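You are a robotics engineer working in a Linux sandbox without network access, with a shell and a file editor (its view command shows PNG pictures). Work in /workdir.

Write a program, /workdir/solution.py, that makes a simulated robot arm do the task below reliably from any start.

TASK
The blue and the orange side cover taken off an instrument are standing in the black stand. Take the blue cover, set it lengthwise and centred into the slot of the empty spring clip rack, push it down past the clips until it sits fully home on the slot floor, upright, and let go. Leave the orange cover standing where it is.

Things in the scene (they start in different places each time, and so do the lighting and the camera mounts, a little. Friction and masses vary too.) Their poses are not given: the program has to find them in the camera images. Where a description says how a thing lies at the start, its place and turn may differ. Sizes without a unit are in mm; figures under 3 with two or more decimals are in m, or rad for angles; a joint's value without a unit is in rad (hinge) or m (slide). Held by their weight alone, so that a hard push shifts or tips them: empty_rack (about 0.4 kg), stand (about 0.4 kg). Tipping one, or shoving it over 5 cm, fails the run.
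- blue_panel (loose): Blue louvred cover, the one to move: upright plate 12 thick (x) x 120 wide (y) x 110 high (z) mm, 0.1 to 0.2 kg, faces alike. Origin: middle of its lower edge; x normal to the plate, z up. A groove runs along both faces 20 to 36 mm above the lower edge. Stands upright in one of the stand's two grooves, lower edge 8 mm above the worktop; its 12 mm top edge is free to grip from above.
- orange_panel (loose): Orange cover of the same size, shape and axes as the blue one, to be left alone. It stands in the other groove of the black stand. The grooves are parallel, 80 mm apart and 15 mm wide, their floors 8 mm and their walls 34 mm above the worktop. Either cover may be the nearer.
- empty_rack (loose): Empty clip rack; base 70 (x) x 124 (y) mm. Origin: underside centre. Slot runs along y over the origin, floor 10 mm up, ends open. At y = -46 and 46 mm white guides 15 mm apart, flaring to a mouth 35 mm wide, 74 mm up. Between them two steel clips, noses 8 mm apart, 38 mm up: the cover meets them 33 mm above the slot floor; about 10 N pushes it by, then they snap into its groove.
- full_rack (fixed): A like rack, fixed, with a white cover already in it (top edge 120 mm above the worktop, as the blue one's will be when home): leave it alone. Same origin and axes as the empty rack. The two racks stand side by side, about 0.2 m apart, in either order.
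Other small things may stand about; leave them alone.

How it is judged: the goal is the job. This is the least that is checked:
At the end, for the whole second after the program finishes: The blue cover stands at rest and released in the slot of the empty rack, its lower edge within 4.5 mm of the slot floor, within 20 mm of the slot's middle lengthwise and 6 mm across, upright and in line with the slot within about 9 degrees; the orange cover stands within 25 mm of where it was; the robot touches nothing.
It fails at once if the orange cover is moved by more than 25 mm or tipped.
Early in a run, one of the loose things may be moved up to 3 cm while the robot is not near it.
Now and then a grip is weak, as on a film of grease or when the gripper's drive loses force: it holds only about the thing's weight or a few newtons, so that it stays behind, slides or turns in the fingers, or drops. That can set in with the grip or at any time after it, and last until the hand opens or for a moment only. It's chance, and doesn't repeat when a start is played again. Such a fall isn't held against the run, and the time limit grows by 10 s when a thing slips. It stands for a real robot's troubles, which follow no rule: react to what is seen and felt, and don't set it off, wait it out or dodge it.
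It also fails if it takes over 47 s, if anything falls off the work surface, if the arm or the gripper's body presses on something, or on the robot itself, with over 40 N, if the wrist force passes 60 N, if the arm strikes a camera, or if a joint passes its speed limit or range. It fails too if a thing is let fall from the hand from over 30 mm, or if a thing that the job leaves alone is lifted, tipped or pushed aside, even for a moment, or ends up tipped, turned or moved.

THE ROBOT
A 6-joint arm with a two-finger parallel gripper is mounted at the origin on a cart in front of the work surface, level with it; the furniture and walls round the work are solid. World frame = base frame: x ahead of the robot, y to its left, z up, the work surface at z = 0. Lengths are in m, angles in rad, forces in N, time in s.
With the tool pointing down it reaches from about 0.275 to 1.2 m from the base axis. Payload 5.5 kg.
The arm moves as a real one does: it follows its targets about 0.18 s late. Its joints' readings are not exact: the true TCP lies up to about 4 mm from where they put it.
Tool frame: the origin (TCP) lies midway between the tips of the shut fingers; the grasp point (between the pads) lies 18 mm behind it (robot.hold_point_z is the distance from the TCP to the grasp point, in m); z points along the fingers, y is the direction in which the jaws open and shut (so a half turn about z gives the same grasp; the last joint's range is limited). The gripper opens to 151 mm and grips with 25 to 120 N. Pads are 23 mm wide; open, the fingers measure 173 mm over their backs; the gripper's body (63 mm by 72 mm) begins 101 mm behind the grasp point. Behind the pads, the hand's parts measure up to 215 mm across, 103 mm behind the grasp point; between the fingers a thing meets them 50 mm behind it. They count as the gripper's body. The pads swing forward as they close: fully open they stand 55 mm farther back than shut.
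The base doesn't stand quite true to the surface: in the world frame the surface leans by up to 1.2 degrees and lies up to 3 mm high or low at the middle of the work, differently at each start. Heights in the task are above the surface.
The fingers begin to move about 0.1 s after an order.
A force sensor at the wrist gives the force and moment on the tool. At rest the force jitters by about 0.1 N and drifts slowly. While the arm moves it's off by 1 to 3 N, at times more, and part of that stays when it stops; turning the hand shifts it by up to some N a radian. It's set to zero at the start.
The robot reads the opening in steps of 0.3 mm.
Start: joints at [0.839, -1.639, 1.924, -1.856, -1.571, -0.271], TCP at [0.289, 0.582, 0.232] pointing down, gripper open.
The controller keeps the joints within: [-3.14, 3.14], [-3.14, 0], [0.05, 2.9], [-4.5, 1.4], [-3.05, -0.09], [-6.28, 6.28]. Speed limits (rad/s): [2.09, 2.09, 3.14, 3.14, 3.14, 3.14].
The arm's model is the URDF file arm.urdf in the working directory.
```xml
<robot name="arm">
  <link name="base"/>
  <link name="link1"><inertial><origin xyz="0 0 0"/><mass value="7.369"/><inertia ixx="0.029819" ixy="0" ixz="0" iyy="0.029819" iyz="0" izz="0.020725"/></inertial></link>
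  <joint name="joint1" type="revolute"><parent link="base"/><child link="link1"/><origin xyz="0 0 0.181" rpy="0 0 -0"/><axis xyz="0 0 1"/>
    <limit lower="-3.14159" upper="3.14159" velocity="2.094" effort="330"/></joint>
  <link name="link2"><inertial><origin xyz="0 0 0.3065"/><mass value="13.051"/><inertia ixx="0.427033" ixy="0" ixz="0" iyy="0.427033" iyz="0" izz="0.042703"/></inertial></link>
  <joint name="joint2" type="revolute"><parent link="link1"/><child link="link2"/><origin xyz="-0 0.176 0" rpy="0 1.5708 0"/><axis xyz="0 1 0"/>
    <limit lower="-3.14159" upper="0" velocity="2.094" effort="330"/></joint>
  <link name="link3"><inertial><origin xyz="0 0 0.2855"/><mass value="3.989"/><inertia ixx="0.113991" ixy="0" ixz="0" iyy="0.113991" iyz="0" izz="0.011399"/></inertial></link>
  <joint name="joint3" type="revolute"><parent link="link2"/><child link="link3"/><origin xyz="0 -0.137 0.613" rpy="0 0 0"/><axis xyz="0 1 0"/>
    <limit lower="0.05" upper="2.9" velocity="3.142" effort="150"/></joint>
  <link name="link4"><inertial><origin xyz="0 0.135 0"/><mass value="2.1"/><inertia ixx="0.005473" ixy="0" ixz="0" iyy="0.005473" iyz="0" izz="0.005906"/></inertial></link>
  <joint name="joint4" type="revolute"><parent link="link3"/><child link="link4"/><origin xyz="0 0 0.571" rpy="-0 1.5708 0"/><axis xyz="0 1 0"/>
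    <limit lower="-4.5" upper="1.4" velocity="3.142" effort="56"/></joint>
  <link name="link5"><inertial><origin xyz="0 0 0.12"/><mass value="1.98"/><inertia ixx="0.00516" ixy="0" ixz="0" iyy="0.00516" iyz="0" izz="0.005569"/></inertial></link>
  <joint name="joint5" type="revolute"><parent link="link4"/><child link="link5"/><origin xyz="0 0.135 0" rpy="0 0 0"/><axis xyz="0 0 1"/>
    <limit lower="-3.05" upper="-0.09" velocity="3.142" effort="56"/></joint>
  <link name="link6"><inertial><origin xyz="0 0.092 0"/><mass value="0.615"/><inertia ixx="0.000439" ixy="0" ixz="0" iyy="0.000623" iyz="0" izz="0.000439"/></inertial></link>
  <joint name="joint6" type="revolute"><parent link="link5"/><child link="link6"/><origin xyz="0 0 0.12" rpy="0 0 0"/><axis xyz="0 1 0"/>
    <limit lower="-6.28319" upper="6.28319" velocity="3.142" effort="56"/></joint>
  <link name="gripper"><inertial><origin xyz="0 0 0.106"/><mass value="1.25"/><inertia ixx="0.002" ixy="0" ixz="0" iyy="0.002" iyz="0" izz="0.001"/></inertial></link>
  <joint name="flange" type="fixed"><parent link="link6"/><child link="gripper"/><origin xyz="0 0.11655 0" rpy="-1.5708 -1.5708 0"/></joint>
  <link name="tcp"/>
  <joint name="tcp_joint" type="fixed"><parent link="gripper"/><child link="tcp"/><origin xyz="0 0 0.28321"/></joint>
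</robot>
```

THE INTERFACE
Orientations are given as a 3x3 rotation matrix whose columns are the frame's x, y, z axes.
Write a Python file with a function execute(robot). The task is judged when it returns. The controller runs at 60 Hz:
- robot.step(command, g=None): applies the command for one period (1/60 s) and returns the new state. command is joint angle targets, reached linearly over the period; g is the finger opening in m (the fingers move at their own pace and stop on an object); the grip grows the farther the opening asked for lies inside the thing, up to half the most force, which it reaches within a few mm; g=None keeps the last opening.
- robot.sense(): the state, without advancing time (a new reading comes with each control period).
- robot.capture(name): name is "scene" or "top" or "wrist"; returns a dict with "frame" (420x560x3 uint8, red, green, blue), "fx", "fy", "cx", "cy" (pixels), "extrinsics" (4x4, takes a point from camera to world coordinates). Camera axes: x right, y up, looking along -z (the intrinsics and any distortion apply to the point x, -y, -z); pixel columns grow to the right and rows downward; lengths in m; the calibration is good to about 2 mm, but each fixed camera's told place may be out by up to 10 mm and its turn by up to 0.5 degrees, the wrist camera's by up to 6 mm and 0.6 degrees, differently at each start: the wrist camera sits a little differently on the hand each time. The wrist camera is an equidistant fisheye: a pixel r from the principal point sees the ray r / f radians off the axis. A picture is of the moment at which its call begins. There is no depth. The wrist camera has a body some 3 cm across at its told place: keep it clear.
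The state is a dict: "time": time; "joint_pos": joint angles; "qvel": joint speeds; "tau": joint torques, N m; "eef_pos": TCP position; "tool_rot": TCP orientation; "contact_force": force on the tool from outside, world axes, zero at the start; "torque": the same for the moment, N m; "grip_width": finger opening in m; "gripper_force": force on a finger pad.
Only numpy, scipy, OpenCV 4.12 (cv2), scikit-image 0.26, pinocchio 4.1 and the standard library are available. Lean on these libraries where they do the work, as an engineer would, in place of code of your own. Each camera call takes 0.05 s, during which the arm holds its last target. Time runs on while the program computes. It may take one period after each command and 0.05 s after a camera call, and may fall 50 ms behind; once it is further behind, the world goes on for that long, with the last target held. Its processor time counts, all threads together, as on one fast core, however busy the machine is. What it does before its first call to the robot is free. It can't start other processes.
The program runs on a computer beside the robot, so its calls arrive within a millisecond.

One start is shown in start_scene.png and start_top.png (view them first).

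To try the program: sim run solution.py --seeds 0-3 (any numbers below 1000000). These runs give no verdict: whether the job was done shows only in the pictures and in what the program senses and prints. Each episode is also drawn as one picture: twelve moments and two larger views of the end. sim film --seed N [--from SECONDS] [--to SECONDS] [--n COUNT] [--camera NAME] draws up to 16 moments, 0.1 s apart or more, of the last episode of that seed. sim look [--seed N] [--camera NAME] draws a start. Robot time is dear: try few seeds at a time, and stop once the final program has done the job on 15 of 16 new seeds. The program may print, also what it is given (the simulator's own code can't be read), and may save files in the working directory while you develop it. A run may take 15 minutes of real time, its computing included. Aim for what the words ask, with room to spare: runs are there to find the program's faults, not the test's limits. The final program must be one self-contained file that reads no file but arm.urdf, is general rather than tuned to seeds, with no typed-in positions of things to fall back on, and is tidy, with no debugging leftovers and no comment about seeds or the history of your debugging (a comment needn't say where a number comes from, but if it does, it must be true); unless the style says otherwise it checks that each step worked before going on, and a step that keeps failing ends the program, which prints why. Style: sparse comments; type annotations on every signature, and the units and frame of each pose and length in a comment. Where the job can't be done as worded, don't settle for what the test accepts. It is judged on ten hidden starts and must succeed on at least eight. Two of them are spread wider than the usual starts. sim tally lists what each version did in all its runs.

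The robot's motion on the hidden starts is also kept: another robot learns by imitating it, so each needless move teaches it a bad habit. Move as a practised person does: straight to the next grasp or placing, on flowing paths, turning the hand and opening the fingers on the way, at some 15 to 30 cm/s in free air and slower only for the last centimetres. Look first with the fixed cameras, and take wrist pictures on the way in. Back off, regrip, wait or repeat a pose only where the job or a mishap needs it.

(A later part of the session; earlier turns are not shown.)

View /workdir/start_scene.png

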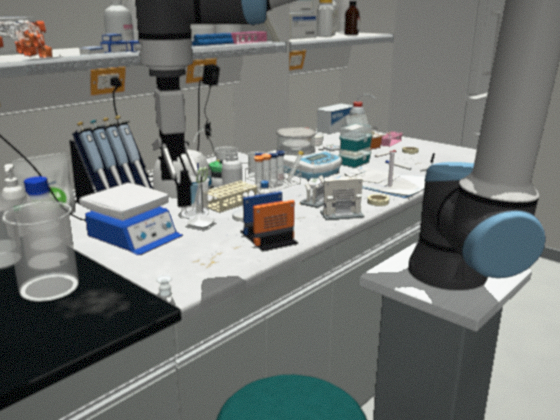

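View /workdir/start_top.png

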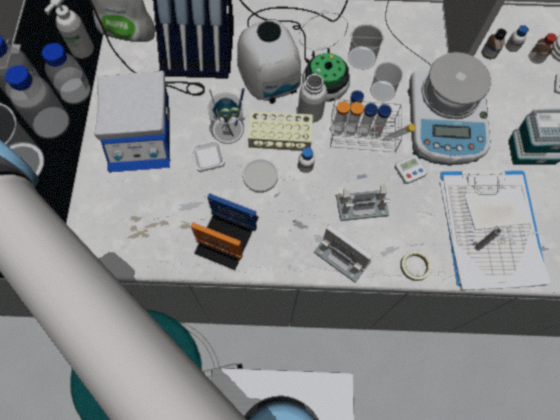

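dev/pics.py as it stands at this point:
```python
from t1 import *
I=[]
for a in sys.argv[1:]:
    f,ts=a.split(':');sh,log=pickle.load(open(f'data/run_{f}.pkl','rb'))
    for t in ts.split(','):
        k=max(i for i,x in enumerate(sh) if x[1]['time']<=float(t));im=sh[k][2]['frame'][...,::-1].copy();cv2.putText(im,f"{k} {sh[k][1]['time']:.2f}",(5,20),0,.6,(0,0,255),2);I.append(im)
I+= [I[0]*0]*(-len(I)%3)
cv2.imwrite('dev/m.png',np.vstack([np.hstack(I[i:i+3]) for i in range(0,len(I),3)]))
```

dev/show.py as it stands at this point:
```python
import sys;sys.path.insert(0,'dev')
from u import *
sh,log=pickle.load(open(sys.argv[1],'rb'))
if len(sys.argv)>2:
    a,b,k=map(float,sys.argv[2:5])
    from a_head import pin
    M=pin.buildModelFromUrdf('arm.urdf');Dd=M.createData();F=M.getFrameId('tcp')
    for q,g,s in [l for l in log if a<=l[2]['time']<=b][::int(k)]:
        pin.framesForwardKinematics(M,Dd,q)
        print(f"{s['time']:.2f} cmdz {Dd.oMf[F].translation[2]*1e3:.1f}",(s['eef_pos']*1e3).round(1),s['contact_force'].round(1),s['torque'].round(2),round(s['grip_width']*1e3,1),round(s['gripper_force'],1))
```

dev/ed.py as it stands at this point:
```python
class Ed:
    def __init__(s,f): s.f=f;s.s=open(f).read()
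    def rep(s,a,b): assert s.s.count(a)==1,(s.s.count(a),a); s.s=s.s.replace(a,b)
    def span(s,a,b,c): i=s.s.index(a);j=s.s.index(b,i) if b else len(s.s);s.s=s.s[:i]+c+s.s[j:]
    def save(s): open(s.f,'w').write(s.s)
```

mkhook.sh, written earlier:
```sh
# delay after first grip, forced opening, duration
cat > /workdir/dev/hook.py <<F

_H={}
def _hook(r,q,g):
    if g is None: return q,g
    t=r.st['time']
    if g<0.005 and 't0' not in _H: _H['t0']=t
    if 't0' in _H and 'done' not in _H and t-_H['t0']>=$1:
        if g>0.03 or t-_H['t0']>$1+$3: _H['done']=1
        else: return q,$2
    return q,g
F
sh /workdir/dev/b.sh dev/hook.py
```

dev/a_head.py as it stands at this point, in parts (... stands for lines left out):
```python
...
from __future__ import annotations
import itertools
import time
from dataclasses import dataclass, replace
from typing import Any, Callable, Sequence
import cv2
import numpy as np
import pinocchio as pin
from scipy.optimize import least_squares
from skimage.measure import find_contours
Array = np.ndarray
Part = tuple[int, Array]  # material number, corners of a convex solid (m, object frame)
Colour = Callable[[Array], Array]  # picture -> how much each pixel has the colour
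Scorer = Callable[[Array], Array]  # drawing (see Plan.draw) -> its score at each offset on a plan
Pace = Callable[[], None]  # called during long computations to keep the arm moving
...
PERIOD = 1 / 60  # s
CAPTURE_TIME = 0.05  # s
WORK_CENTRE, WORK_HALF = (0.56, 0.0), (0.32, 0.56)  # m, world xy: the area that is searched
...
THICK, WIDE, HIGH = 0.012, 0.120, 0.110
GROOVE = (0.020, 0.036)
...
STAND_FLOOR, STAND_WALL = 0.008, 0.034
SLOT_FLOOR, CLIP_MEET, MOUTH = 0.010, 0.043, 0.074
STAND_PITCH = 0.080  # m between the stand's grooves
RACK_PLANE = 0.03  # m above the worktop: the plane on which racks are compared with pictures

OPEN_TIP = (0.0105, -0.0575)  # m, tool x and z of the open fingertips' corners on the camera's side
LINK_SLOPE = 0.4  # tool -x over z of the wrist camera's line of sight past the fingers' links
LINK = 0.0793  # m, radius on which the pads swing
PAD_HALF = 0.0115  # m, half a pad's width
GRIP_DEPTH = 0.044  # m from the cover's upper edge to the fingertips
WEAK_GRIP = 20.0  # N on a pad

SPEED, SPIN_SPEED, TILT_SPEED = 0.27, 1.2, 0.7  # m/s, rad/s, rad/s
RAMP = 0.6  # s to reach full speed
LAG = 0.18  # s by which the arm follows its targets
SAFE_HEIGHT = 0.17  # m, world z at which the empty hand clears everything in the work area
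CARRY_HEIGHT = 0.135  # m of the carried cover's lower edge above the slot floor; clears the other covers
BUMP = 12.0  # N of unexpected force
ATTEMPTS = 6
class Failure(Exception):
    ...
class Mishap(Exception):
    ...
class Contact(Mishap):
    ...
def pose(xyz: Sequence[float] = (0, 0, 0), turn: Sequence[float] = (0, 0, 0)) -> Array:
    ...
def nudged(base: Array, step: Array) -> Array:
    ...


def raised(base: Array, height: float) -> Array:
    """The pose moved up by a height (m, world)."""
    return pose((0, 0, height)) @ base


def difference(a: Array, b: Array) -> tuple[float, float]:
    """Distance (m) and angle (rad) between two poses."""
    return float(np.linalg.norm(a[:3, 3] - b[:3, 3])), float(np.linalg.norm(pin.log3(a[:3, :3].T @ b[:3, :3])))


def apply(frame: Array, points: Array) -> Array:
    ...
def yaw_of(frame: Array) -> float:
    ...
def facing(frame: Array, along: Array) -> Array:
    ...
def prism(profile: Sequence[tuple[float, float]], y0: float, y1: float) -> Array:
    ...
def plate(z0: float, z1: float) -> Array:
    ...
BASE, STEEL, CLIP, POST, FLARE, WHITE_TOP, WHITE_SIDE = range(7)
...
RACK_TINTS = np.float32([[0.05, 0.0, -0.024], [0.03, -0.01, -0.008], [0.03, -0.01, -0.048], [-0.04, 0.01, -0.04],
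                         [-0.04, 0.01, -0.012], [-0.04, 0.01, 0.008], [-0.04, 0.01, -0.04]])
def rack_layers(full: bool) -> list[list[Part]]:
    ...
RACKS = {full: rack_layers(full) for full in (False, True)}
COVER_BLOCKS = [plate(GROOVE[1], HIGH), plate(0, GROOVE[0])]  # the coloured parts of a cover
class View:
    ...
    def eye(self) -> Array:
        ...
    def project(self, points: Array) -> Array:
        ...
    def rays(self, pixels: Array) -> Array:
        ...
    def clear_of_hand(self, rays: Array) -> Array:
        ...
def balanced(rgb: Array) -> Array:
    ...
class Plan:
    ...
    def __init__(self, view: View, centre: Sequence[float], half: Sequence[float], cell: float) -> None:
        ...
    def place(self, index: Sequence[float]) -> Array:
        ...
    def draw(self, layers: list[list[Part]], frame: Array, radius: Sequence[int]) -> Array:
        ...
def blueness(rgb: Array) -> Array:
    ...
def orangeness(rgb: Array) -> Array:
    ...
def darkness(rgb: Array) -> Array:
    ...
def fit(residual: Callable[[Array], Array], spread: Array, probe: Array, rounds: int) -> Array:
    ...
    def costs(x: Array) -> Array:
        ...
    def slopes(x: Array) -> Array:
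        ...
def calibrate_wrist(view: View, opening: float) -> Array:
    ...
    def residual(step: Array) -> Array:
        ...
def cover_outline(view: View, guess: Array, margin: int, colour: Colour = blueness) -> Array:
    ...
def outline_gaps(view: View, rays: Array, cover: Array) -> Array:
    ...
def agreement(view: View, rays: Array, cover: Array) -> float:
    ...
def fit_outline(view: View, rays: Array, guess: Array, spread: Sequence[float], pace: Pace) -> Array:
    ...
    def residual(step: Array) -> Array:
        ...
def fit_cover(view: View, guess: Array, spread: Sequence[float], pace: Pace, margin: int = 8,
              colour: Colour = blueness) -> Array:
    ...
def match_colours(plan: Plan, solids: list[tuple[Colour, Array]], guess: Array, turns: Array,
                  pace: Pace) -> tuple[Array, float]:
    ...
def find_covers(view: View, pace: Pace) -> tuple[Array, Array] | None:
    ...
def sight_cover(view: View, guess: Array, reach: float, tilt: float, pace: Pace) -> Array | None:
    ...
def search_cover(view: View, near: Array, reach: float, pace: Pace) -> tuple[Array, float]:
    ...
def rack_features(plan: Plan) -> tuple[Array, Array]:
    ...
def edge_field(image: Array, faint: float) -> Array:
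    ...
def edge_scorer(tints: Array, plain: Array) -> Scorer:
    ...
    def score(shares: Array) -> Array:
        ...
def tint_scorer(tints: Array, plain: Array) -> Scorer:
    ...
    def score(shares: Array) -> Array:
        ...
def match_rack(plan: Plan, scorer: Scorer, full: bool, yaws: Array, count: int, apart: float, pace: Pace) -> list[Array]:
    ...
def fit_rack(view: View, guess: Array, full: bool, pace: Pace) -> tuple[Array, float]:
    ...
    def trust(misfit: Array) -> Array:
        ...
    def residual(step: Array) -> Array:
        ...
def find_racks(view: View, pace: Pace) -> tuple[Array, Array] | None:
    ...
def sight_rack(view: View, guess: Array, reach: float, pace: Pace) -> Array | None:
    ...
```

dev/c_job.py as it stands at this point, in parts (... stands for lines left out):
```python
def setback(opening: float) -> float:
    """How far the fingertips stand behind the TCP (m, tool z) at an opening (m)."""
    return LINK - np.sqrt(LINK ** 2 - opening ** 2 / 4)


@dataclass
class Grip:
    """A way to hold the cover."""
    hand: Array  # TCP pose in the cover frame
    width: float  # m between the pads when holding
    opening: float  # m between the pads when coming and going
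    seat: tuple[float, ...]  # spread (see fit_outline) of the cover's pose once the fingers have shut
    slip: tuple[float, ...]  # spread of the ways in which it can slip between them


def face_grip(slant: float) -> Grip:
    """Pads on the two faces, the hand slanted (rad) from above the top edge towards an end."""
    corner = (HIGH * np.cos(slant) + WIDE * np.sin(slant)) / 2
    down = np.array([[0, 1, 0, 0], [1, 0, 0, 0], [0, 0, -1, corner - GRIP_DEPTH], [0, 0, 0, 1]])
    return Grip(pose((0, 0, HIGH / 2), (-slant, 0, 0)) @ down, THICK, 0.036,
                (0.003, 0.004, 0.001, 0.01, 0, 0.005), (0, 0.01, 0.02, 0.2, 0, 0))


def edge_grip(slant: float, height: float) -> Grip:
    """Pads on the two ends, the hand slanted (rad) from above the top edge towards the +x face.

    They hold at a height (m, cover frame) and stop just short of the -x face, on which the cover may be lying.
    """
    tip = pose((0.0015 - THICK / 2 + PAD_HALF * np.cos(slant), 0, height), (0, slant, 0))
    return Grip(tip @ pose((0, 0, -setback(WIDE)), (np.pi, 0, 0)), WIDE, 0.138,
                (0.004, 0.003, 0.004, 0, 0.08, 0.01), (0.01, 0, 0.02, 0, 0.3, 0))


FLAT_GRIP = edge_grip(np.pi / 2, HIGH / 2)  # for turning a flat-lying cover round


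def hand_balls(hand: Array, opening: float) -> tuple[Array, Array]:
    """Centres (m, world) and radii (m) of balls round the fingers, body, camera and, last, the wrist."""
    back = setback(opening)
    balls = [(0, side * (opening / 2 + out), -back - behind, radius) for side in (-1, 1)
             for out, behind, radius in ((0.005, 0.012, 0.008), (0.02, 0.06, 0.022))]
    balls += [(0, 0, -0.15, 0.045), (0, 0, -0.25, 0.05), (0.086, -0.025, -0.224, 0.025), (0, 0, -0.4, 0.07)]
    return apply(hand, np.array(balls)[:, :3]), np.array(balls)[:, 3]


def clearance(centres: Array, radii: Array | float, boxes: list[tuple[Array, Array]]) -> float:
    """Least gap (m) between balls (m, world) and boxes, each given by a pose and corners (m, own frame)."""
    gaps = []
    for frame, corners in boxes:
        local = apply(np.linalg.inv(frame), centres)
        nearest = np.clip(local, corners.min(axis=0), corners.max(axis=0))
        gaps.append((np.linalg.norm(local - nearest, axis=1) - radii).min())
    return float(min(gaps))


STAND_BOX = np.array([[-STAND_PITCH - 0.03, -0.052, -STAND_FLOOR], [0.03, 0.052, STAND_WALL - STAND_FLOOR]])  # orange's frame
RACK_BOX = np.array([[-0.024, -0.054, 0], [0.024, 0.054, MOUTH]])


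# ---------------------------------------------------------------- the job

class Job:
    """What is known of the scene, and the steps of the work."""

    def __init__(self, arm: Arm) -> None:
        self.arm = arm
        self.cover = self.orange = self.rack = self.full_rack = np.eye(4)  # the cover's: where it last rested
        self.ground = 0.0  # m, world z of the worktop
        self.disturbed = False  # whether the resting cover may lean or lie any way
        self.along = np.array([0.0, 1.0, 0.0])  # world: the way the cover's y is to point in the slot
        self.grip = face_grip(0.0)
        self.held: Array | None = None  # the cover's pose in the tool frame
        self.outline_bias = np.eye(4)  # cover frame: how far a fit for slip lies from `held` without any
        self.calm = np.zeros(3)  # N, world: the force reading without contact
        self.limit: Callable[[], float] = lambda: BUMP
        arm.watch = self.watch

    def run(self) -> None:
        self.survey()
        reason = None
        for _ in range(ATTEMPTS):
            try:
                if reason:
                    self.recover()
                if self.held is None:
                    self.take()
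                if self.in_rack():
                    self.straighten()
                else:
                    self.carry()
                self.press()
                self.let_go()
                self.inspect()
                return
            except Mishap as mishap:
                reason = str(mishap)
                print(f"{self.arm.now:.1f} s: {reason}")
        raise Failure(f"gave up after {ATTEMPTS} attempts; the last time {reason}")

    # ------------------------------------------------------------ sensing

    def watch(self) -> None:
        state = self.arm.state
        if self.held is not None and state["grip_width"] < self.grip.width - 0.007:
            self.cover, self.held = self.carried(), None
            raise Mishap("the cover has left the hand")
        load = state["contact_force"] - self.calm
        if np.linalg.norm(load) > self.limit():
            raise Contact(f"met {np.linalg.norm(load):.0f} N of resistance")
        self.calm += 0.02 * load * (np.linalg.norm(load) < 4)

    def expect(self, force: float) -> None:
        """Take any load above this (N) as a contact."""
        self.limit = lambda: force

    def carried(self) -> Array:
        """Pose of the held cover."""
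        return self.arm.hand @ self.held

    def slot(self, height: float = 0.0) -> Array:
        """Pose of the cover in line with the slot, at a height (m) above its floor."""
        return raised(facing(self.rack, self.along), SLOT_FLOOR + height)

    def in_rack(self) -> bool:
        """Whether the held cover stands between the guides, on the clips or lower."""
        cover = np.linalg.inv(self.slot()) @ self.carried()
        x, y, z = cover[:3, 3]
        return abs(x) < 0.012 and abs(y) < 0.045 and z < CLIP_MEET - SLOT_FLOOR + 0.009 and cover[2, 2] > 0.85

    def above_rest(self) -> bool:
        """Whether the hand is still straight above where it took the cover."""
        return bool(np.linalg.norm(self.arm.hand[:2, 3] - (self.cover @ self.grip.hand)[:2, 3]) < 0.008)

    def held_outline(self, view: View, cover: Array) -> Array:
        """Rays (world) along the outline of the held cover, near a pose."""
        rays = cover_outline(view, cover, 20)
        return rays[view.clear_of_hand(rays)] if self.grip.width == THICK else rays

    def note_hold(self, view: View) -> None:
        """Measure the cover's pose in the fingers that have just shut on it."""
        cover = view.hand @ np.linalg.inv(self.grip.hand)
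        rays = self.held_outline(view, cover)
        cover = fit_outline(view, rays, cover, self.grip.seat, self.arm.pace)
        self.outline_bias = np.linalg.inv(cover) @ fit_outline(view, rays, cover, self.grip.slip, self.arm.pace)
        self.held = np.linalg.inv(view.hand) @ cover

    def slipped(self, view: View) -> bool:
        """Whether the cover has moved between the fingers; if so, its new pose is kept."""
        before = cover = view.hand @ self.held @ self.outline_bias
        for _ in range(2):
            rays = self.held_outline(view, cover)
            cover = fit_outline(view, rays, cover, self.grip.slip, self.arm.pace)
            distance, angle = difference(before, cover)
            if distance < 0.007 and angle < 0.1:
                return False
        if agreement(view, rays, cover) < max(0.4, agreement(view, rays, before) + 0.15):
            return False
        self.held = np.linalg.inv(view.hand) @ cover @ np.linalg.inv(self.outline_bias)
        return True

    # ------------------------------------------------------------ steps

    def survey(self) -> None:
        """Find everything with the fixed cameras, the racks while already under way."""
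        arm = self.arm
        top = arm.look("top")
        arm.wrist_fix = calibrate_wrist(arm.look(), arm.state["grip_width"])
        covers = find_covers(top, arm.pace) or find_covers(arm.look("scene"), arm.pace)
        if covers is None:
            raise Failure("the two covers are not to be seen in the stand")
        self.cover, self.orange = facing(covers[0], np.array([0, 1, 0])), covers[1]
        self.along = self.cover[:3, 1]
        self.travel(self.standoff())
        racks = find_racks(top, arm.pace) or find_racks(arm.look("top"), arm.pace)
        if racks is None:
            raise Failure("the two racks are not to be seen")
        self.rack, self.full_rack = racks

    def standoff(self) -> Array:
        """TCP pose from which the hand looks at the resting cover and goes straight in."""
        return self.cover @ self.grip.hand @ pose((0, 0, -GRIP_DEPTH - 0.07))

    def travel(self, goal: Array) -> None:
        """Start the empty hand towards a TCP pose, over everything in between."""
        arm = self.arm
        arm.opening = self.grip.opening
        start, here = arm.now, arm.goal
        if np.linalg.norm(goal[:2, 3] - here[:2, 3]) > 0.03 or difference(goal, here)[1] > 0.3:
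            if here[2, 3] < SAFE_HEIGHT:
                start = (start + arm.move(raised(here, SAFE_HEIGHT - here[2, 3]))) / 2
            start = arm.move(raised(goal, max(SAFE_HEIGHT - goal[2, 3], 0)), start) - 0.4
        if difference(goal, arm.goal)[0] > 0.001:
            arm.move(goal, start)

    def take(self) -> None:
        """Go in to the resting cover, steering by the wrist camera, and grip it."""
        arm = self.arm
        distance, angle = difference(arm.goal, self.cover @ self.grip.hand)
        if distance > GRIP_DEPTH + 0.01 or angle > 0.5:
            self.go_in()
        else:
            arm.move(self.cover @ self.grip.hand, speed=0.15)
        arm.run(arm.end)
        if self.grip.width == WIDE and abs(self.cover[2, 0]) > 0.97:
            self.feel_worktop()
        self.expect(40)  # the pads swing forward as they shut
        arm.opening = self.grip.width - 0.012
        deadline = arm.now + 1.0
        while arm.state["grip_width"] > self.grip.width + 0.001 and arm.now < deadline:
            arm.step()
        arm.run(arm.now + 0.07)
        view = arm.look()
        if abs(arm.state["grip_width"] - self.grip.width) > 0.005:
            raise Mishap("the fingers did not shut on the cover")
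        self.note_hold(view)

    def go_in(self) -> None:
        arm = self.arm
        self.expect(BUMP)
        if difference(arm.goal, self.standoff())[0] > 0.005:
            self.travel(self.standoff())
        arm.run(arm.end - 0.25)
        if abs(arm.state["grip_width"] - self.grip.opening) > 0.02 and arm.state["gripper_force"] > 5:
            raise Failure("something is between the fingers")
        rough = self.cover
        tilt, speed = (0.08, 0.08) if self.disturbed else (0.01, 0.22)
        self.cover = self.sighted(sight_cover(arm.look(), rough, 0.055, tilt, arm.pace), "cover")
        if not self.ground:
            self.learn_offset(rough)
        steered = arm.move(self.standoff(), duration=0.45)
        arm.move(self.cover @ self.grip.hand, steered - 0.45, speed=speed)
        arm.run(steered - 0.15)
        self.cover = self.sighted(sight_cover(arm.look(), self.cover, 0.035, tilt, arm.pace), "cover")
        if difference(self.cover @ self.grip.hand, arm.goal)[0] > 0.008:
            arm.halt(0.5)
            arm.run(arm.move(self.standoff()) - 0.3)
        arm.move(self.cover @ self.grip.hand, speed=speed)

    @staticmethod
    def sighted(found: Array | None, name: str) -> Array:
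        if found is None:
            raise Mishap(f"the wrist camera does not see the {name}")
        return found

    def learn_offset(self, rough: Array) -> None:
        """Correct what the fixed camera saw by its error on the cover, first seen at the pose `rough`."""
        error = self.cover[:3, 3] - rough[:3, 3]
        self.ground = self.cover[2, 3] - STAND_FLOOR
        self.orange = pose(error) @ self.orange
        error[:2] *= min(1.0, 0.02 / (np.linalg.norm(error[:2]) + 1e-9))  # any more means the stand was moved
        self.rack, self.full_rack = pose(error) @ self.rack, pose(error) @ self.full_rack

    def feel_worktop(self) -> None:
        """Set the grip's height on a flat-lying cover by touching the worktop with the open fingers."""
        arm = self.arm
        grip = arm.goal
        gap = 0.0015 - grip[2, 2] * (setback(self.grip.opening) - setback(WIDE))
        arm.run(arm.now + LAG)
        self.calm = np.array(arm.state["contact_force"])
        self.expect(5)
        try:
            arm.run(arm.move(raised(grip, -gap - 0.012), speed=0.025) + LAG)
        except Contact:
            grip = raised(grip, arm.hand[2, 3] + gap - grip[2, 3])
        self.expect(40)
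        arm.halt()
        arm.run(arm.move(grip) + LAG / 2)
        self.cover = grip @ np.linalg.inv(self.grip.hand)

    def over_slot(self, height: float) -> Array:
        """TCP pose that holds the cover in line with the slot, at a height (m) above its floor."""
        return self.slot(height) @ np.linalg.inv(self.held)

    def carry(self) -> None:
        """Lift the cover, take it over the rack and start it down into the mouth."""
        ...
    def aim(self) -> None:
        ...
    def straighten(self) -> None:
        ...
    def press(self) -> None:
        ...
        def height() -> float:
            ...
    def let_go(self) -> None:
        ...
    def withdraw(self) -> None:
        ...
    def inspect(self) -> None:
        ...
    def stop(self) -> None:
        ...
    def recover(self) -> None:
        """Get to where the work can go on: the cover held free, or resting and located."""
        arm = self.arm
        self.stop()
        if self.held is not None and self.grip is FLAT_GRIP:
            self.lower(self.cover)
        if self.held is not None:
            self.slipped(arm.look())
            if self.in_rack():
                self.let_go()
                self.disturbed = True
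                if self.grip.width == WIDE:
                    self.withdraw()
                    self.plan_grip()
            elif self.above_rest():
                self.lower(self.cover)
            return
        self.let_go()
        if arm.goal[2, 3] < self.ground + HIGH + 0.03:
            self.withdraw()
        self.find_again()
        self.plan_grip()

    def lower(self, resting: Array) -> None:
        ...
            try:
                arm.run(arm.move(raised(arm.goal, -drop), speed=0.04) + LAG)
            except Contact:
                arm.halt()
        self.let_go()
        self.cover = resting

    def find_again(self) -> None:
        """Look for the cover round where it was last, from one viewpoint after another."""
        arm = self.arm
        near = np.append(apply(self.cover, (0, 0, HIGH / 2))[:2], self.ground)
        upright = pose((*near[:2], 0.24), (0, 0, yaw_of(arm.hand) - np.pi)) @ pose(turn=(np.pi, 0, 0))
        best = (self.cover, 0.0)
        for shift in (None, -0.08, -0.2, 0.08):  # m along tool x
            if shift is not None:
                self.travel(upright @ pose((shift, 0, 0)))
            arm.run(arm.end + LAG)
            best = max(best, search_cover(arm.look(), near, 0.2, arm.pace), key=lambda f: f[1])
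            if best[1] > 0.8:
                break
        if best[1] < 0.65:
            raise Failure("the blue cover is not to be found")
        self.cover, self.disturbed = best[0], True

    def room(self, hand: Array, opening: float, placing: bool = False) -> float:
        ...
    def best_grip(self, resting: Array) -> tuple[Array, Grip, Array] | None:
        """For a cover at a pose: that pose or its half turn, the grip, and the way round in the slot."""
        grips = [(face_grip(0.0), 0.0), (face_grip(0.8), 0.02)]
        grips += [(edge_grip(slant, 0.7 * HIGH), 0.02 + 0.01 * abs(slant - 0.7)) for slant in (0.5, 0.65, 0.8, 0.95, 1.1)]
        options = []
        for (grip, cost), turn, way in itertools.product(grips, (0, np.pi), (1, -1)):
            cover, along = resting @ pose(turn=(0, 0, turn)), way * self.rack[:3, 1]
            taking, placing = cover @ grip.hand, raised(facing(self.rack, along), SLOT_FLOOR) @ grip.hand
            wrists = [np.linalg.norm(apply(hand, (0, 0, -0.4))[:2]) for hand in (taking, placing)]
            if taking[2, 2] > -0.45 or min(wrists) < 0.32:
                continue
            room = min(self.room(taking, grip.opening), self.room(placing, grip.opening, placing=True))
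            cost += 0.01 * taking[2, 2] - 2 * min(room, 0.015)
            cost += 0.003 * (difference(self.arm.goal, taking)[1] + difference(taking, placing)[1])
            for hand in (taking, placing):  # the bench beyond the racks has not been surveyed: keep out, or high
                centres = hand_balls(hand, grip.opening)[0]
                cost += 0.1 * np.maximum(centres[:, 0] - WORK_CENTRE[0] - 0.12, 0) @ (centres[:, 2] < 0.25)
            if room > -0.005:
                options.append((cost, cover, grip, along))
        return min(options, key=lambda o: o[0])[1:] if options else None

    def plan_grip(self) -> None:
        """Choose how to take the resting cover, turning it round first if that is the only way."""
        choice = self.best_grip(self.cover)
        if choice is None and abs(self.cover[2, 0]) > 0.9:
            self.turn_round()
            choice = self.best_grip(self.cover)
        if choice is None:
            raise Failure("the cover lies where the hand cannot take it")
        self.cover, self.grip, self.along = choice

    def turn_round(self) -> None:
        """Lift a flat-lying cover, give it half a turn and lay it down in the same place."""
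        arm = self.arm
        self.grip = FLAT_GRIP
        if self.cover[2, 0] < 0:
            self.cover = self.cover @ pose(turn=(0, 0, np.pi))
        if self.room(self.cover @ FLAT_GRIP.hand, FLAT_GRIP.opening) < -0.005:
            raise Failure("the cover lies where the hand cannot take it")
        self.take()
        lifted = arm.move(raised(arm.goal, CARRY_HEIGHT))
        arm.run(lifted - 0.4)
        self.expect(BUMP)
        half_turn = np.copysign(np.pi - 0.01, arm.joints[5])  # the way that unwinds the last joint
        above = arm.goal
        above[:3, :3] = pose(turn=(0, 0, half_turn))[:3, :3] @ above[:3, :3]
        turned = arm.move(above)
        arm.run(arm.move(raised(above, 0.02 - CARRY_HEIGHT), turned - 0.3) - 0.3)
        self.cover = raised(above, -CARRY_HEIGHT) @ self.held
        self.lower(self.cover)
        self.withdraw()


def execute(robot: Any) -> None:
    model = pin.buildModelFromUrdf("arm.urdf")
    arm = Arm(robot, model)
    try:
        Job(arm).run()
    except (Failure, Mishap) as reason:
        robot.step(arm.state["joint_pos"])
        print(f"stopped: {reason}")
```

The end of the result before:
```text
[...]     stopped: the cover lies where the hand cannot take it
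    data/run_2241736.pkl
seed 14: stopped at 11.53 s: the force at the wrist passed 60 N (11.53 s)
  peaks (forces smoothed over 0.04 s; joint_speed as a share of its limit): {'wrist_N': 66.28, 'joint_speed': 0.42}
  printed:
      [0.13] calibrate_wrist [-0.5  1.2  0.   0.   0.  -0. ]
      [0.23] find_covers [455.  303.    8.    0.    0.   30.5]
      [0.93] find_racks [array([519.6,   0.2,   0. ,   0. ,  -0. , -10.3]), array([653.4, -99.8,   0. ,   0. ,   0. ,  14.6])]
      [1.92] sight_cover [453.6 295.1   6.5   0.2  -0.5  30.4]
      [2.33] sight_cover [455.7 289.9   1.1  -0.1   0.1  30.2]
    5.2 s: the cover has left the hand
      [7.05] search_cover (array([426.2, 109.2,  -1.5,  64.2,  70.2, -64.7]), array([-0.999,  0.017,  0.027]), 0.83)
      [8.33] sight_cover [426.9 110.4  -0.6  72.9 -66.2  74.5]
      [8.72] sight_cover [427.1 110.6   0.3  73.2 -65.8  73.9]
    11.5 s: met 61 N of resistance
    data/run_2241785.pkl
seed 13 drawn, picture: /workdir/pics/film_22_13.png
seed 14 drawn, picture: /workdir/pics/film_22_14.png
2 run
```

```bash
cd /workdir; python3 dev/pics.py 2241736:7.5 2241785:1.9,2.33,7,8.3,8.7; python3 dev/show.py data/run_2241785.pkl 9.9 11.6 2
```

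View /workdir/dev/m.png

View /workdir/pics/film_22_14.png

```text
9.90 cmdz -17.9 [432.7  55.8  -4.2] [-0.5  0.3 -0.9] [ 0.04 -0.01 -0.  ] 137.9 0.0
9.93 cmdz -20.1 [432.7  55.8  -6.8] [-0.1  0.2 -0.3] [ 0.03 -0.    0.  ] 137.9 0.0
9.97 cmdz -22.1 [432.8  55.7  -9.4] [-0.   0.1 -0.5] [ 0.05  0.   -0.01] 137.9 0.0
10.00 cmdz -24.0 [432.8  55.7 -12. ] [ 0.2  0.2 -0.3] [ 0.02 -0.01 -0.02] 137.9 0.0
10.03 cmdz -25.6 [432.7  55.7 -14.4] [ 0.1 -0.  -0.7] [ 0.02 -0.02 -0.  ] 137.9 0.0
10.07 cmdz -27.0 [432.8  55.7 -16.7] [ 0.6 -0.2 -0.7] [0.03 0.   0.01] 137.9 0.0
10.10 cmdz -28.2 [432.8  55.6 -18.9] [ 0.7 -0.1 -0.2] [0.06 0.02 0.  ] 137.9 0.0
10.13 cmdz -29.1 [432.8  55.6 -20.9] [ 0.2 -0.3 -0.3] [ 0.04 -0.    0.  ] 137.9 0.0
10.17 cmdz -29.8 [432.8  55.6 -22.7] [ 0.3  0.5 -0.4] [0.04 0.01 0.  ] 137.9 0.0
10.20 cmdz -30.3 [432.8  55.6 -24.3] [ 0.   0.5 -0.9] [ 0.05 -0.01  0.  ] 137.9 0.0
10.23 cmdz -30.7 [432.8  55.6 -25.7] [-0.2  0.  -0.3] [ 0.04  0.01 -0.01] 137.9 0.0
10.27 cmdz -30.9 [432.8  55.6 -26.9] [0.3 0.5 0.1] [ 0.06 -0.   -0.  ] 137.9 0.0
10.30 cmdz -31.0 [432.7  55.5 -27.9] [ 0.3  0.3 -0.6] [ 0.04 -0.01 -0.02] 137.9 0.0
10.33 cmdz -31.0 [432.7  55.6 -28.8] [ 0.3  0.  -0.6] [0.03 0.01 0.01] 137.9 0.0
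10.37 cmdz -31.0 [432.8  55.5 -29.3] [-0.2  0.1 -0.8] [ 0.06 -0.    0.  ] 137.9 0.0
10.40 cmdz -31.0 [432.8  55.5 -29.8] [-0.1 -0.2 -0.3] [0.05 0.01 0.01] 137.9 0.0
10.43 cmdz -31.0 [432.8  55.5 -30.2] [ 0.1 -0.3 -0.3] [0.05 0.01 0.  ] 137.9 0.0
10.47 cmdz -31.0 [432.8  55.5 -30.4] [-0.1 -0.1 -0.2] [0.04 0.01 0.01] 137.9 0.0
10.50 cmdz -31.0 [432.8  55.5 -30.6] [-0.   0.  -0.3] [ 0.05 -0.    0.  ] 137.9 0.0
10.53 cmdz -31.0 [432.8  55.5 -30.8] [ 0.1 -0.  -0. ] [ 0.05 -0.01  0.  ] 137.9 0.0
10.57 cmdz -31.0 [432.8  55.5 -30.9] [ 0.1 -0.  -0.1] [ 0.03  0.01 -0.02] 137.9 0.0
10.60 cmdz -31.0 [432.9  55.5 -30.9] [ 0.1 -0.2  0. ] [ 0.05 -0.    0.01] 137.9 0.0
10.63 cmdz -31.1 [432.9  55.5 -30.9] [ 0.1  0.1 -0.2] [ 0.03  0.02 -0.  ] 137.9 0.0
10.67 cmdz -31.1 [432.9  55.5 -31. ] [-0.1  0.  -0. ] [ 0.04 -0.01  0.02] 137.9 0.0
10.70 cmdz -31.2 [432.9  55.5 -31. ] [ 0.1 -0.  -0.1] [ 0.05 -0.01  0.  ] 137.9 0.0
10.73 cmdz -31.4 [432.8  55.5 -31.1] [ 0.1 -0.1 -0.2] [ 0.04 -0.01 -0.01] 137.9 0.0
10.77 cmdz -31.6 [432.9  55.5 -31. ] [ 0.1  0.1 -0.1] [0.03 0.   0.01] 137.9 0.0
10.80 cmdz -31.9 [432.8  55.5 -31.2] [ 0.   0.1 -0.1] [ 0.04 -0.   -0.01] 137.9 0.0
10.83 cmdz -32.2 [432.9  55.5 -31.2] [ 0.  0. -0.] [ 0.04 -0.    0.01] 137.9 0.0
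10.87 cmdz -32.6 [432.9  55.5 -31.3] [-0.   0.  -0.1] [ 0.03 -0.01 -0.02] 137.9 0.0
10.90 cmdz -33.1 [432.9  55.5 -31.5] [0.  0.4 0.3] [0.05 0.01 0.01] 137.9 0.0
10.93 cmdz -33.7 [432.9  55.5 -31.7] [0.2 0.3 0.3] [ 0.04 -0.01  0.01] 137.9 0.0
10.97 cmdz -34.3 [432.9  55.5 -32. ] [0.2 0.4 0.2] [ 0.03 -0.02 -0.01] 137.9 0.0
11.00 cmdz -35.0 [432.9  55.5 -32.3] [0.3 0.3 0.1] [ 0.05 -0.    0.  ] 137.9 0.0
11.03 cmdz -35.7 [432.9  55.5 -32.8] [ 0.3  0.4 -0. ] [ 0.03 -0.   -0.01] 137.9 0.0
11.07 cmdz -36.5 [433.   55.5 -33.2] [0.5 0.3 0.3] [ 0.04 -0.01  0.01] 137.9 0.0
11.10 cmdz -37.3 [432.9  55.5 -33.8] [ 0.1 -0.   0.1] [ 0.05 -0.01 -0.  ] 137.9 0.0
11.13 cmdz -38.1 [432.9  55.5 -34.4] [0.  0.4 0.3] [ 0.04 -0.   -0.01] 137.9 0.0
11.17 cmdz -39.0 [432.9  55.5 -35. ] [-0.1 -0.2  0.1] [ 0.03 -0.02 -0.  ] 137.9 0.0
11.20 cmdz -39.8 [432.9  55.5 -35.7] [-0.1  0.1 -0.2] [ 0.05 -0.    0.01] 137.9 0.0
11.23 cmdz -40.6 [433.   55.5 -36.4] [ 0.   0.4 -0.5] [ 0.04 -0.01 -0.02] 137.9 0.0
11.27 cmdz -41.5 [432.9  55.5 -37.2] [ 0.3  0.  -0.1] [ 0.03  0.01 -0.01] 137.9 0.0
11.30 cmdz -42.3 [433.   55.5 -37.9] [ 0.5 -0.2  0.3] [ 0.03  0.02 -0.  ] 137.9 0.0
11.33 cmdz -43.1 [432.9  55.5 -38.8] [0.3 0.2 0.1] [ 0.04 -0.01  0.01] 137.9 0.0
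11.37 cmdz -44.0 [432.9  55.5 -39.6] [0.1 0.2 0.1] [0.05 0.01 0.01] 137.9 0.0
11.40 cmdz -44.8 [432.9  55.5 -40.4] [0.2 0.3 0.2] [ 0.04  0.03 -0.  ] 137.9 0.0
11.43 cmdz -45.6 [432.9  55.5 -41.2] [ 0.1  0.6 -0. ] [ 0.05 -0.    0.01] 137.9 0.0
11.47 cmdz -46.5 [432.9  55.5 -42.1] [ 0.1  0.2 -0.1] [0.04 0.   0.  ] 137.9 0.1
11.50 cmdz -42.4 [433.3  55.4 -42.6] [-29.    4.8  53.4] [1.86 6.29 0.41] 138.1 27.3
```

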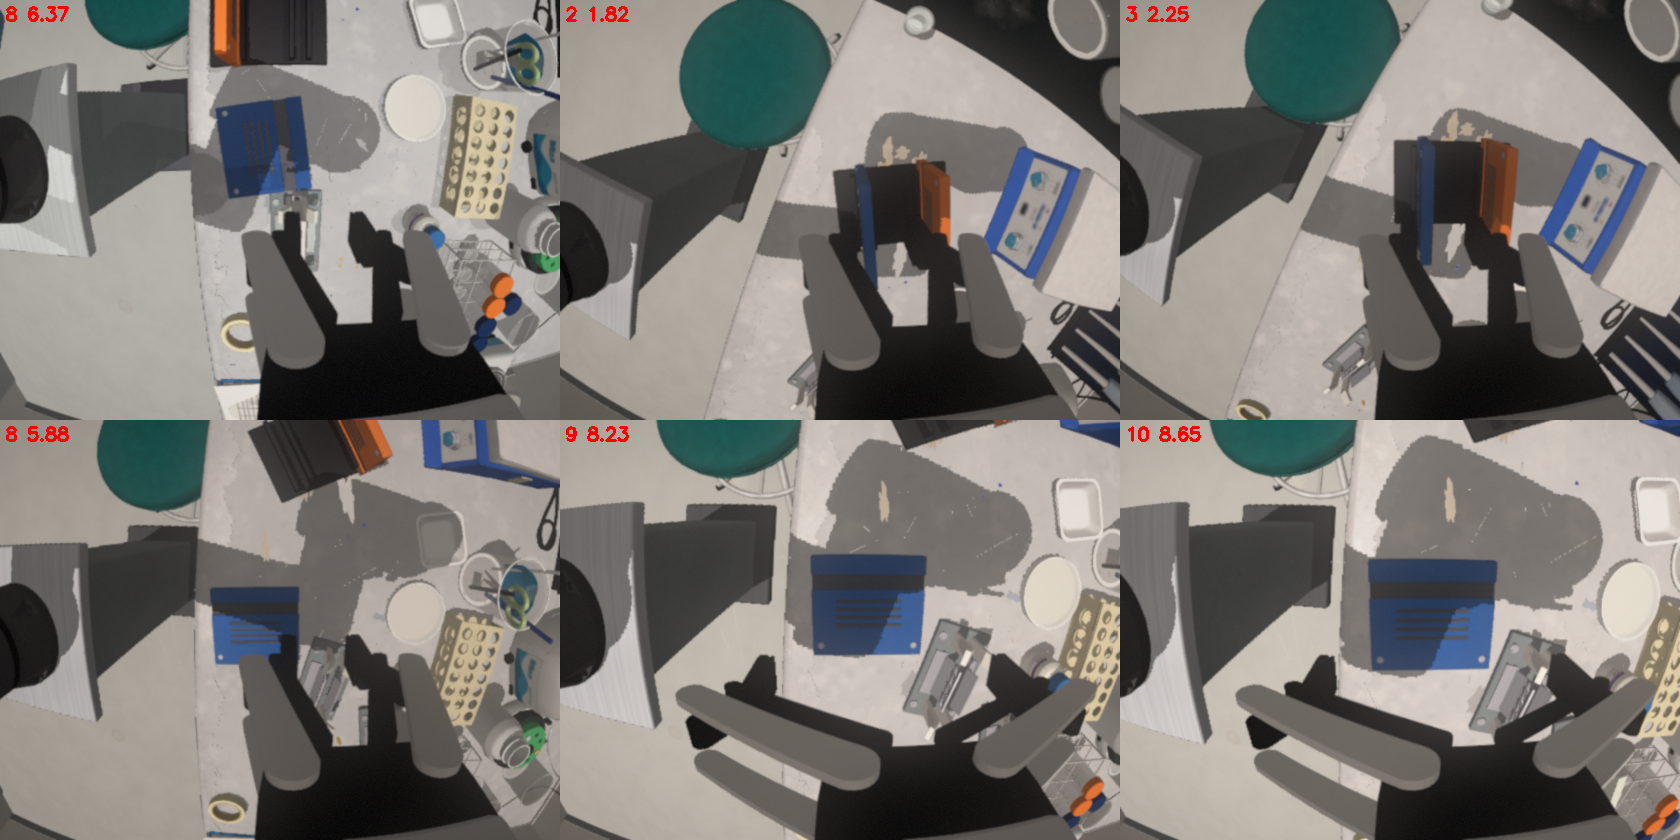

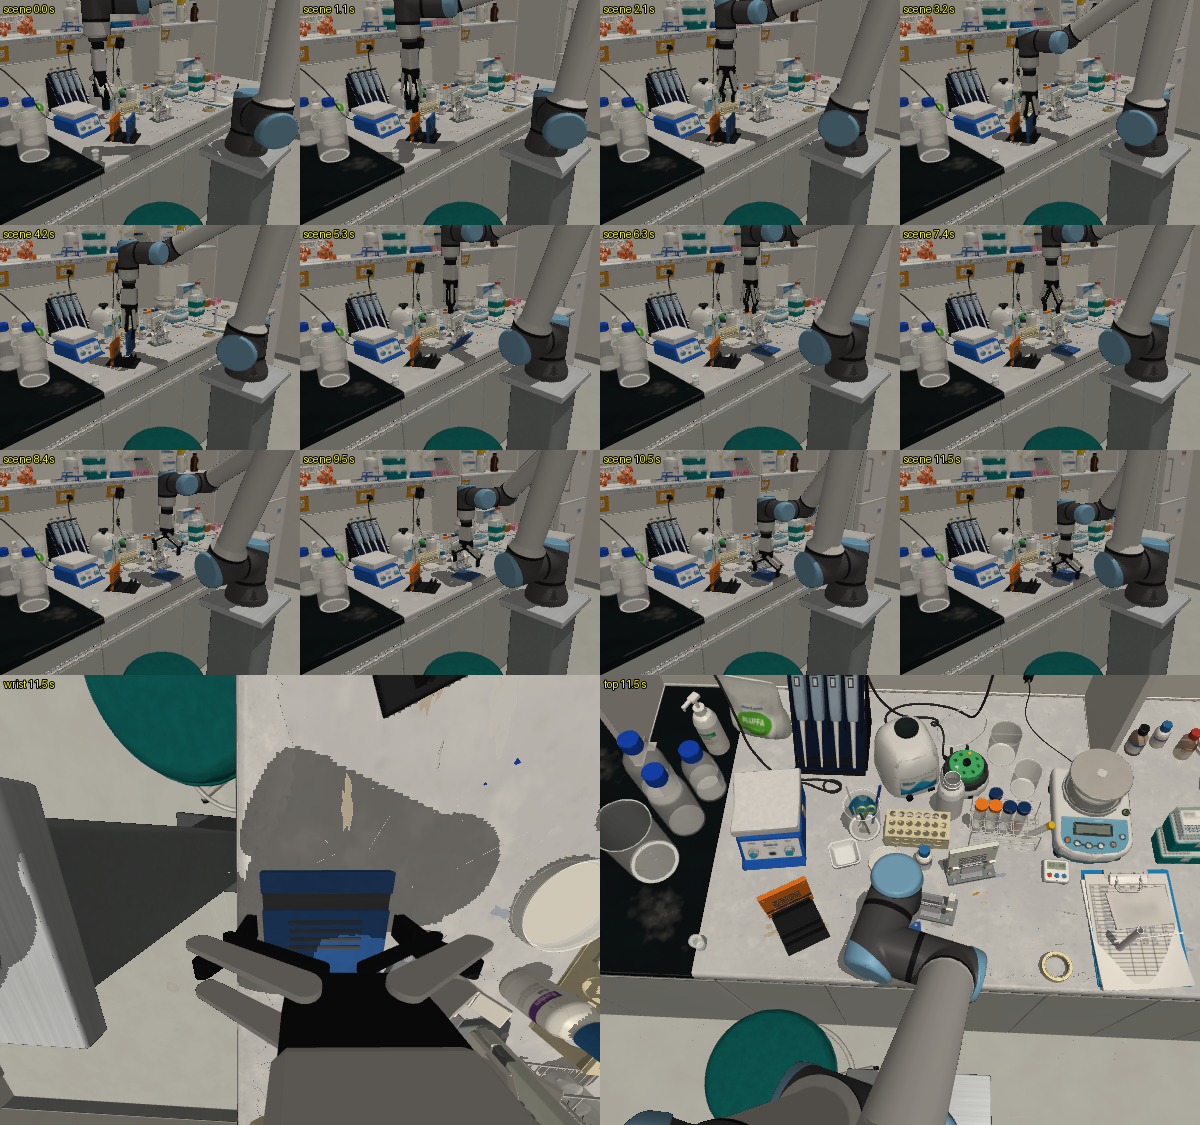

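```bash
cd /workdir; python3 - <<'E'
import sys;sys.path.insert(0,'dev')
from ed import Ed
e=Ed('dev/a_head.py')
e.rep("WEAK_GRIP =","TIP_GAP = 0.0025  # m left under the fingertips when they grip a lying cover\nWEAK_GRIP =")
e.save()
e=Ed('dev/c_job.py')
e.span("def edge_grip","def hand_balls",'''def edge_grip(slant: float) -> Grip:
    """Pads on the two ends, the hand slanted (rad) from above the top edge towards the +x face.

    The pads stop just short of the -x face, on which the cover may be lying.
    """
    tip = pose((TIP_GAP - THICK / 2 + PAD_HALF * np.cos(slant), 0, 0.7 * HIGH), (0, slant, 0))
    return Grip(tip @ pose((0, 0, -setback(WIDE)), (np.pi, 0, 0)), WIDE, WIDE + 0.018,
                (0.004, 0.003, 0.004, 0, 0.08, 0.01), (0.01, 0, 0.02, 0, 0.3, 0))


def flat_grip(quarters: int) -> Grip:
    """Straight down on the middle of a cover lying +x face up; for turning it, not for placing it."""
    width = HIGH if quarters % 2 else WIDE
    tip = pose((TIP_GAP - THICK / 2, 0, HIGH / 2), (0, np.pi / 2, 0)) @ pose(turn=(0, 0, quarters * np.pi / 2))
    return Grip(tip @ pose((0, 0, -setback(width)), (np.pi, 0, 0)), width, width + 0.018,
                (0, 0.003, 0.003, 0.01, 0, 0), (0.01, 0, 0, 0, 0, 0), placing=False)


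''')
e.rep("can slip between them\n","can slip between them\n    placing: bool = True  # whether the cover can go into the rack held so\n")
e.rep("edge_grip(slant, 0.7 * HIGH)","edge_grip(slant)")
e.rep("self.held is not None and self.grip is FLAT_GRIP","self.held is not None and not self.grip.placing")
e.span("    def plan_grip","def execute",'''    def plan_grip(self) -> None:
        """Choose how to take the resting cover, turning it first if that is the only way."""
        choice = self.best_grip(self.cover)
        if choice is None and abs(self.cover[2, 0]) > 0.9:
            self.turn_round(self.plan_turn())
            choice = self.best_grip(self.cover)
        if choice is None:
            raise Failure("the cover lies where the hand cannot take it")
        self.cover, self.grip, self.along = choice

    def plan_turn(self) -> float:
        """Choose a flat grip and a turn (rad, about world z) after which the lying cover can be taken."""
        if self.cover[2, 0] < 0:
            self.cover = self.cover @ pose(turn=(0, 0, np.pi))
        grips = sorted(map(flat_grip, range(4)), key=lambda g: difference(self.arm.goal, self.cover @ g.hand)[1])
        for angle in np.copysign(1, self.arm.joints[5]) * np.array([np.pi / 2, -np.pi / 2, 3.1]):
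            turned = spun(self.cover @ pose((0, 0, HIGH / 2)), angle) @ pose((0, 0, -HIGH / 2))
            free = [g for g in grips if min(self.room(c @ g.hand, g.opening) for c in (self.cover, turned)) > -0.005]
            if free and self.best_grip(turned):
                self.grip = free[0]
                return angle
        raise Failure("the cover lies where the hand cannot take it")

    def turn_round(self, angle: float) -> None:
        """Lift the lying cover, turn it (rad, about world z) and lay it down in the same place."""
        arm = self.arm
        self.take()
        arm.run(arm.move(raised(arm.goal, CARRY_HEIGHT)) - 0.4)
        self.expect(BUMP)
        above = spun(arm.goal, angle)
        self.cover = raised(above, -CARRY_HEIGHT) @ self.held
        turned = arm.move(above)
        arm.run(arm.move(raised(above, 0.015 - CARRY_HEIGHT), turned - 0.3) - 0.3)
        self.lower()
        self.withdraw()


''')
e.span("    def lower","    def find_again",'''    def lower(self) -> None:
        """Lower the cover to the height at which it rested, and open the fingers."""
        arm = self.arm
        resting = self.cover
        drop = (arm.goal @ self.held)[2, 3] - resting[2, 3]
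        if drop > 0.006:
            self.expect(7)
            try:
                arm.run(arm.move(raised(arm.goal, 0.002 - drop), speed=0.04) + LAG)
            except Contact:
                arm.halt()
        self.let_go()
        self.cover = resting

''')
e.s=e.s.replace("self.lower(self.cover)","self.lower()")
e.span("    def feel_worktop","    def over_slot",'''    def lying(self) -> bool:
        """Whether the cover is to be taken lying flat."""
        return self.grip.width != THICK and abs(self.cover[2, 0]) > 0.97

    def open_gap(self) -> float:
        """Room (m) under the still open fingertips when the hand is in place on a lying cover."""
        swing = setback(self.grip.opening) - setback(self.grip.width)
        return TIP_GAP - swing * (self.cover @ self.grip.hand)[2, 2]

    def entry(self) -> Array:
        """TCP pose to which the hand goes in by sight."""
        return raised(self.cover @ self.grip.hand, 0.012 - self.open_gap() if self.lying() else 0.0)

    def feel_worktop(self) -> None:
        """Set the grip's height on a lying cover by touching the worktop with the open fingers."""
        arm = self.arm
        arm.run(arm.now + LAG)
        self.calm = np.array(arm.state["contact_force"])
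        self.expect(4)
        rise = 0.0
        try:
            arm.run(arm.move(raised(arm.goal, -0.018), speed=0.006) + LAG)
        except Contact:
            rise = arm.hand[2, 3] + self.open_gap() - (self.cover @ self.grip.hand)[2, 3]
        self.cover = raised(self.cover, rise)
        self.expect(np.inf)
        arm.halt()
        arm.run(arm.move(self.cover @ self.grip.hand) + LAG)

''')
e.rep("if self.grip.width == WIDE and abs(self.cover[2, 0]) > 0.97:","if self.lying():")
i=e.s.index("    def take(");j=e.s.index("    @staticmethod")
e.s=e.s[:i]+e.s[i:j].replace("self.cover @ self.grip.hand","self.entry()")+e.s[j:]
e.save()
e=Ed('dev/a_head.py')
e.rep("def difference(",'''def spun(base: Array, angle: float) -> Array:
    """The pose turned (rad) about the vertical through its origin."""
    return pose(base[:3, 3], (0, 0, angle)) @ pose(-base[:3, 3]) @ base


def difference(''')
e.save()
E
sh dev/mkhook.sh 1.6 0.016 0.4; sim run dev/try.py --seeds 13-14
```

```text
seed 13: ran (18.8 s)
  peaks (forces smoothed over 0.04 s; joint_speed as a share of its limit): {'wrist_N': 28.34, 'joint_speed': 0.27}
  printed:
      [0.13] calibrate_wrist [-2.7 -0.8 -3.4 -0.   0.1  0.1]
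      [0.27] find_covers [506.  193.5   8.    0.    0.  176.5]
      [1.12] find_racks [array([ 538.4, -282.4,    0. ,    0. ,    0. ,    0.6]), array([502.6, -95.3,   0. ,   0. ,   0. ,   0.4])]
      [2.40] sight_cover [489.1 184.8   4.1  -0.    0.8   1.2]
      [2.82] sight_cover [490.9 185.    2.9   0.1  -0.2   1.6]
      [5.70] slipped [ -0.   17.1 -19.3  24.4  -0.   -0. ] 0
    5.7 s: the cover has left the hand
      [7.43] search_cover (array([ 494.5,   83.4,   -0. ,   12.8,    7.6, -176.5]), array([-0.146, -0.081,  0.986]), 0.92)
      grip 0.012 [  0.    0.   66.  127.3 127.3   0. ] tool z [ 0.141  0.089 -0.986] place [ 0.  0. -1.]
      [8.25] sight_cover [495.9  83.1  -4.3   5.8  -8.5   2.8]
      [8.63] sight_cover [497.1  83.3  -2.5   6.   -9.1   2.8]
      [13.25] sight_rack [ 522.8 -311.2   -5.2    0.     0.     0.6]
      [13.70] sight_rack [ 523.1 -310.6   -4.5    0.     0.     1. ]
      [16.18] let go at [ 1.1 -1.3 -4.4 -0.1 -0.1 -0. ]
      [17.27] sight_cover [ 524.6 -310.     2.8    0.9   -0.3    1. ]
      [17.32] sight_rack [ 523.2 -310.8   -5.8    0.     0.     0.7]
    17.5 s: the cover is home (1.4 mm across, 0.7 mm along, -1.4 mm up, as seen)
    data/run_2242808.pkl
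seed 14: ran (46.16 s, 0.12 s of it while the program computed)
  peaks (forces smoothed over 0.04 s; joint_speed as a share of its limit): {'wrist_N': 27.14, 'joint_speed': 0.42}
  printed:
      [0.13] calibrate_wrist [-0.5  1.2  0.   0.   0.  -0. ]
      [0.27] find_covers [455.  303.    8.    0.    0.   30.5]
      [1.25] find_racks [array([519.6,   0.2,   0. ,   0. ,  -0. , -10.3]), array([653.4, -99.8,   0. ,   0. ,   0. ,  14.6])]
      [1.95] sight_cover [453.6 295.1   6.5   0.2  -0.5  30.4]
      [2.37] sight_cover [455.7 290.1   1.4  -0.1   0.1  30.2]
    5.3 s: the cover has left the hand
      [7.15] search_cover (array([ 504. ,  129.8,   -2.3,  108.6,   29.4, -112.1]), array([-1.   , -0.005,  0.031]), 0.94)
      [8.57] sight_cover [505.1 130.2   2.4  24.4 -88.4  22.9]
      [8.97] sight_cover [505.3 130.3   2.9  24.4 -88.5  23.1]
    13.6 s: met 76 N of resistance
      [15.82] search_cover (array([ 503.9,  130.6,    2.5,  111.2,   30.3, -109.8]), array([-1.   , -0.006, -0.015]), 0.92)
      [16.15] sight_cover [503.9 130.5   2.4  24.2 -88.4  23.2]
      [16.53] sight_cover [503.8 130.6   2.4  24.4 -88.3  23.1]
    21.2 s: met 76 N of resistance
      [23.77] search_cover (array([ 502.4,  130.8,    2.5,  111.1,   30.6, -110. ]), array([-1.   , -0.01 , -0.013]), 0.92)
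      [24.12] sight_cover [502.5 130.7   2.4  24.2 -88.4  23.2]
      [24.53] sight_cover [502.4 130.7   2.5  24.3 -88.5  23.1]
    29.1 s: met 76 N of resistance
      [31.42] search_cover (array([ 501. ,  131.1,    2.5,  111.2,   30.5, -109.8]), array([-1.   , -0.008, -0.015]), 0.92)
      [31.75] sight_cover [501.1 131.    2.3  24.2 -88.3  23.2]
      [32.15] sight_cover [501.  131.    2.5  24.3 -88.5  23.2]
    36.7 s: met 76 N of resistance
      [39.33] search_cover (array([ 499.6,  131.3,    2.5,  111.2,   30.4, -109.7]), array([-1.   , -0.006, -0.015]), 0.92)
      [39.72] sight_cover [499.6 131.2   2.5  24.2 -88.3  23.2]
      [40.12] sight_cover [499.6 131.2   2.5  24.4 -88.5  23.1]
    44.7 s: met 76 N of resistance
    stopped: gave up after 6 attempts; the last time met 76 N of resistance
    data/run_2243011.pkl
seed 13 drawn, picture: /workdir/pics/film_24_13.png
seed 14 drawn, picture: /workdir/pics/film_24_14.png
2 run
```

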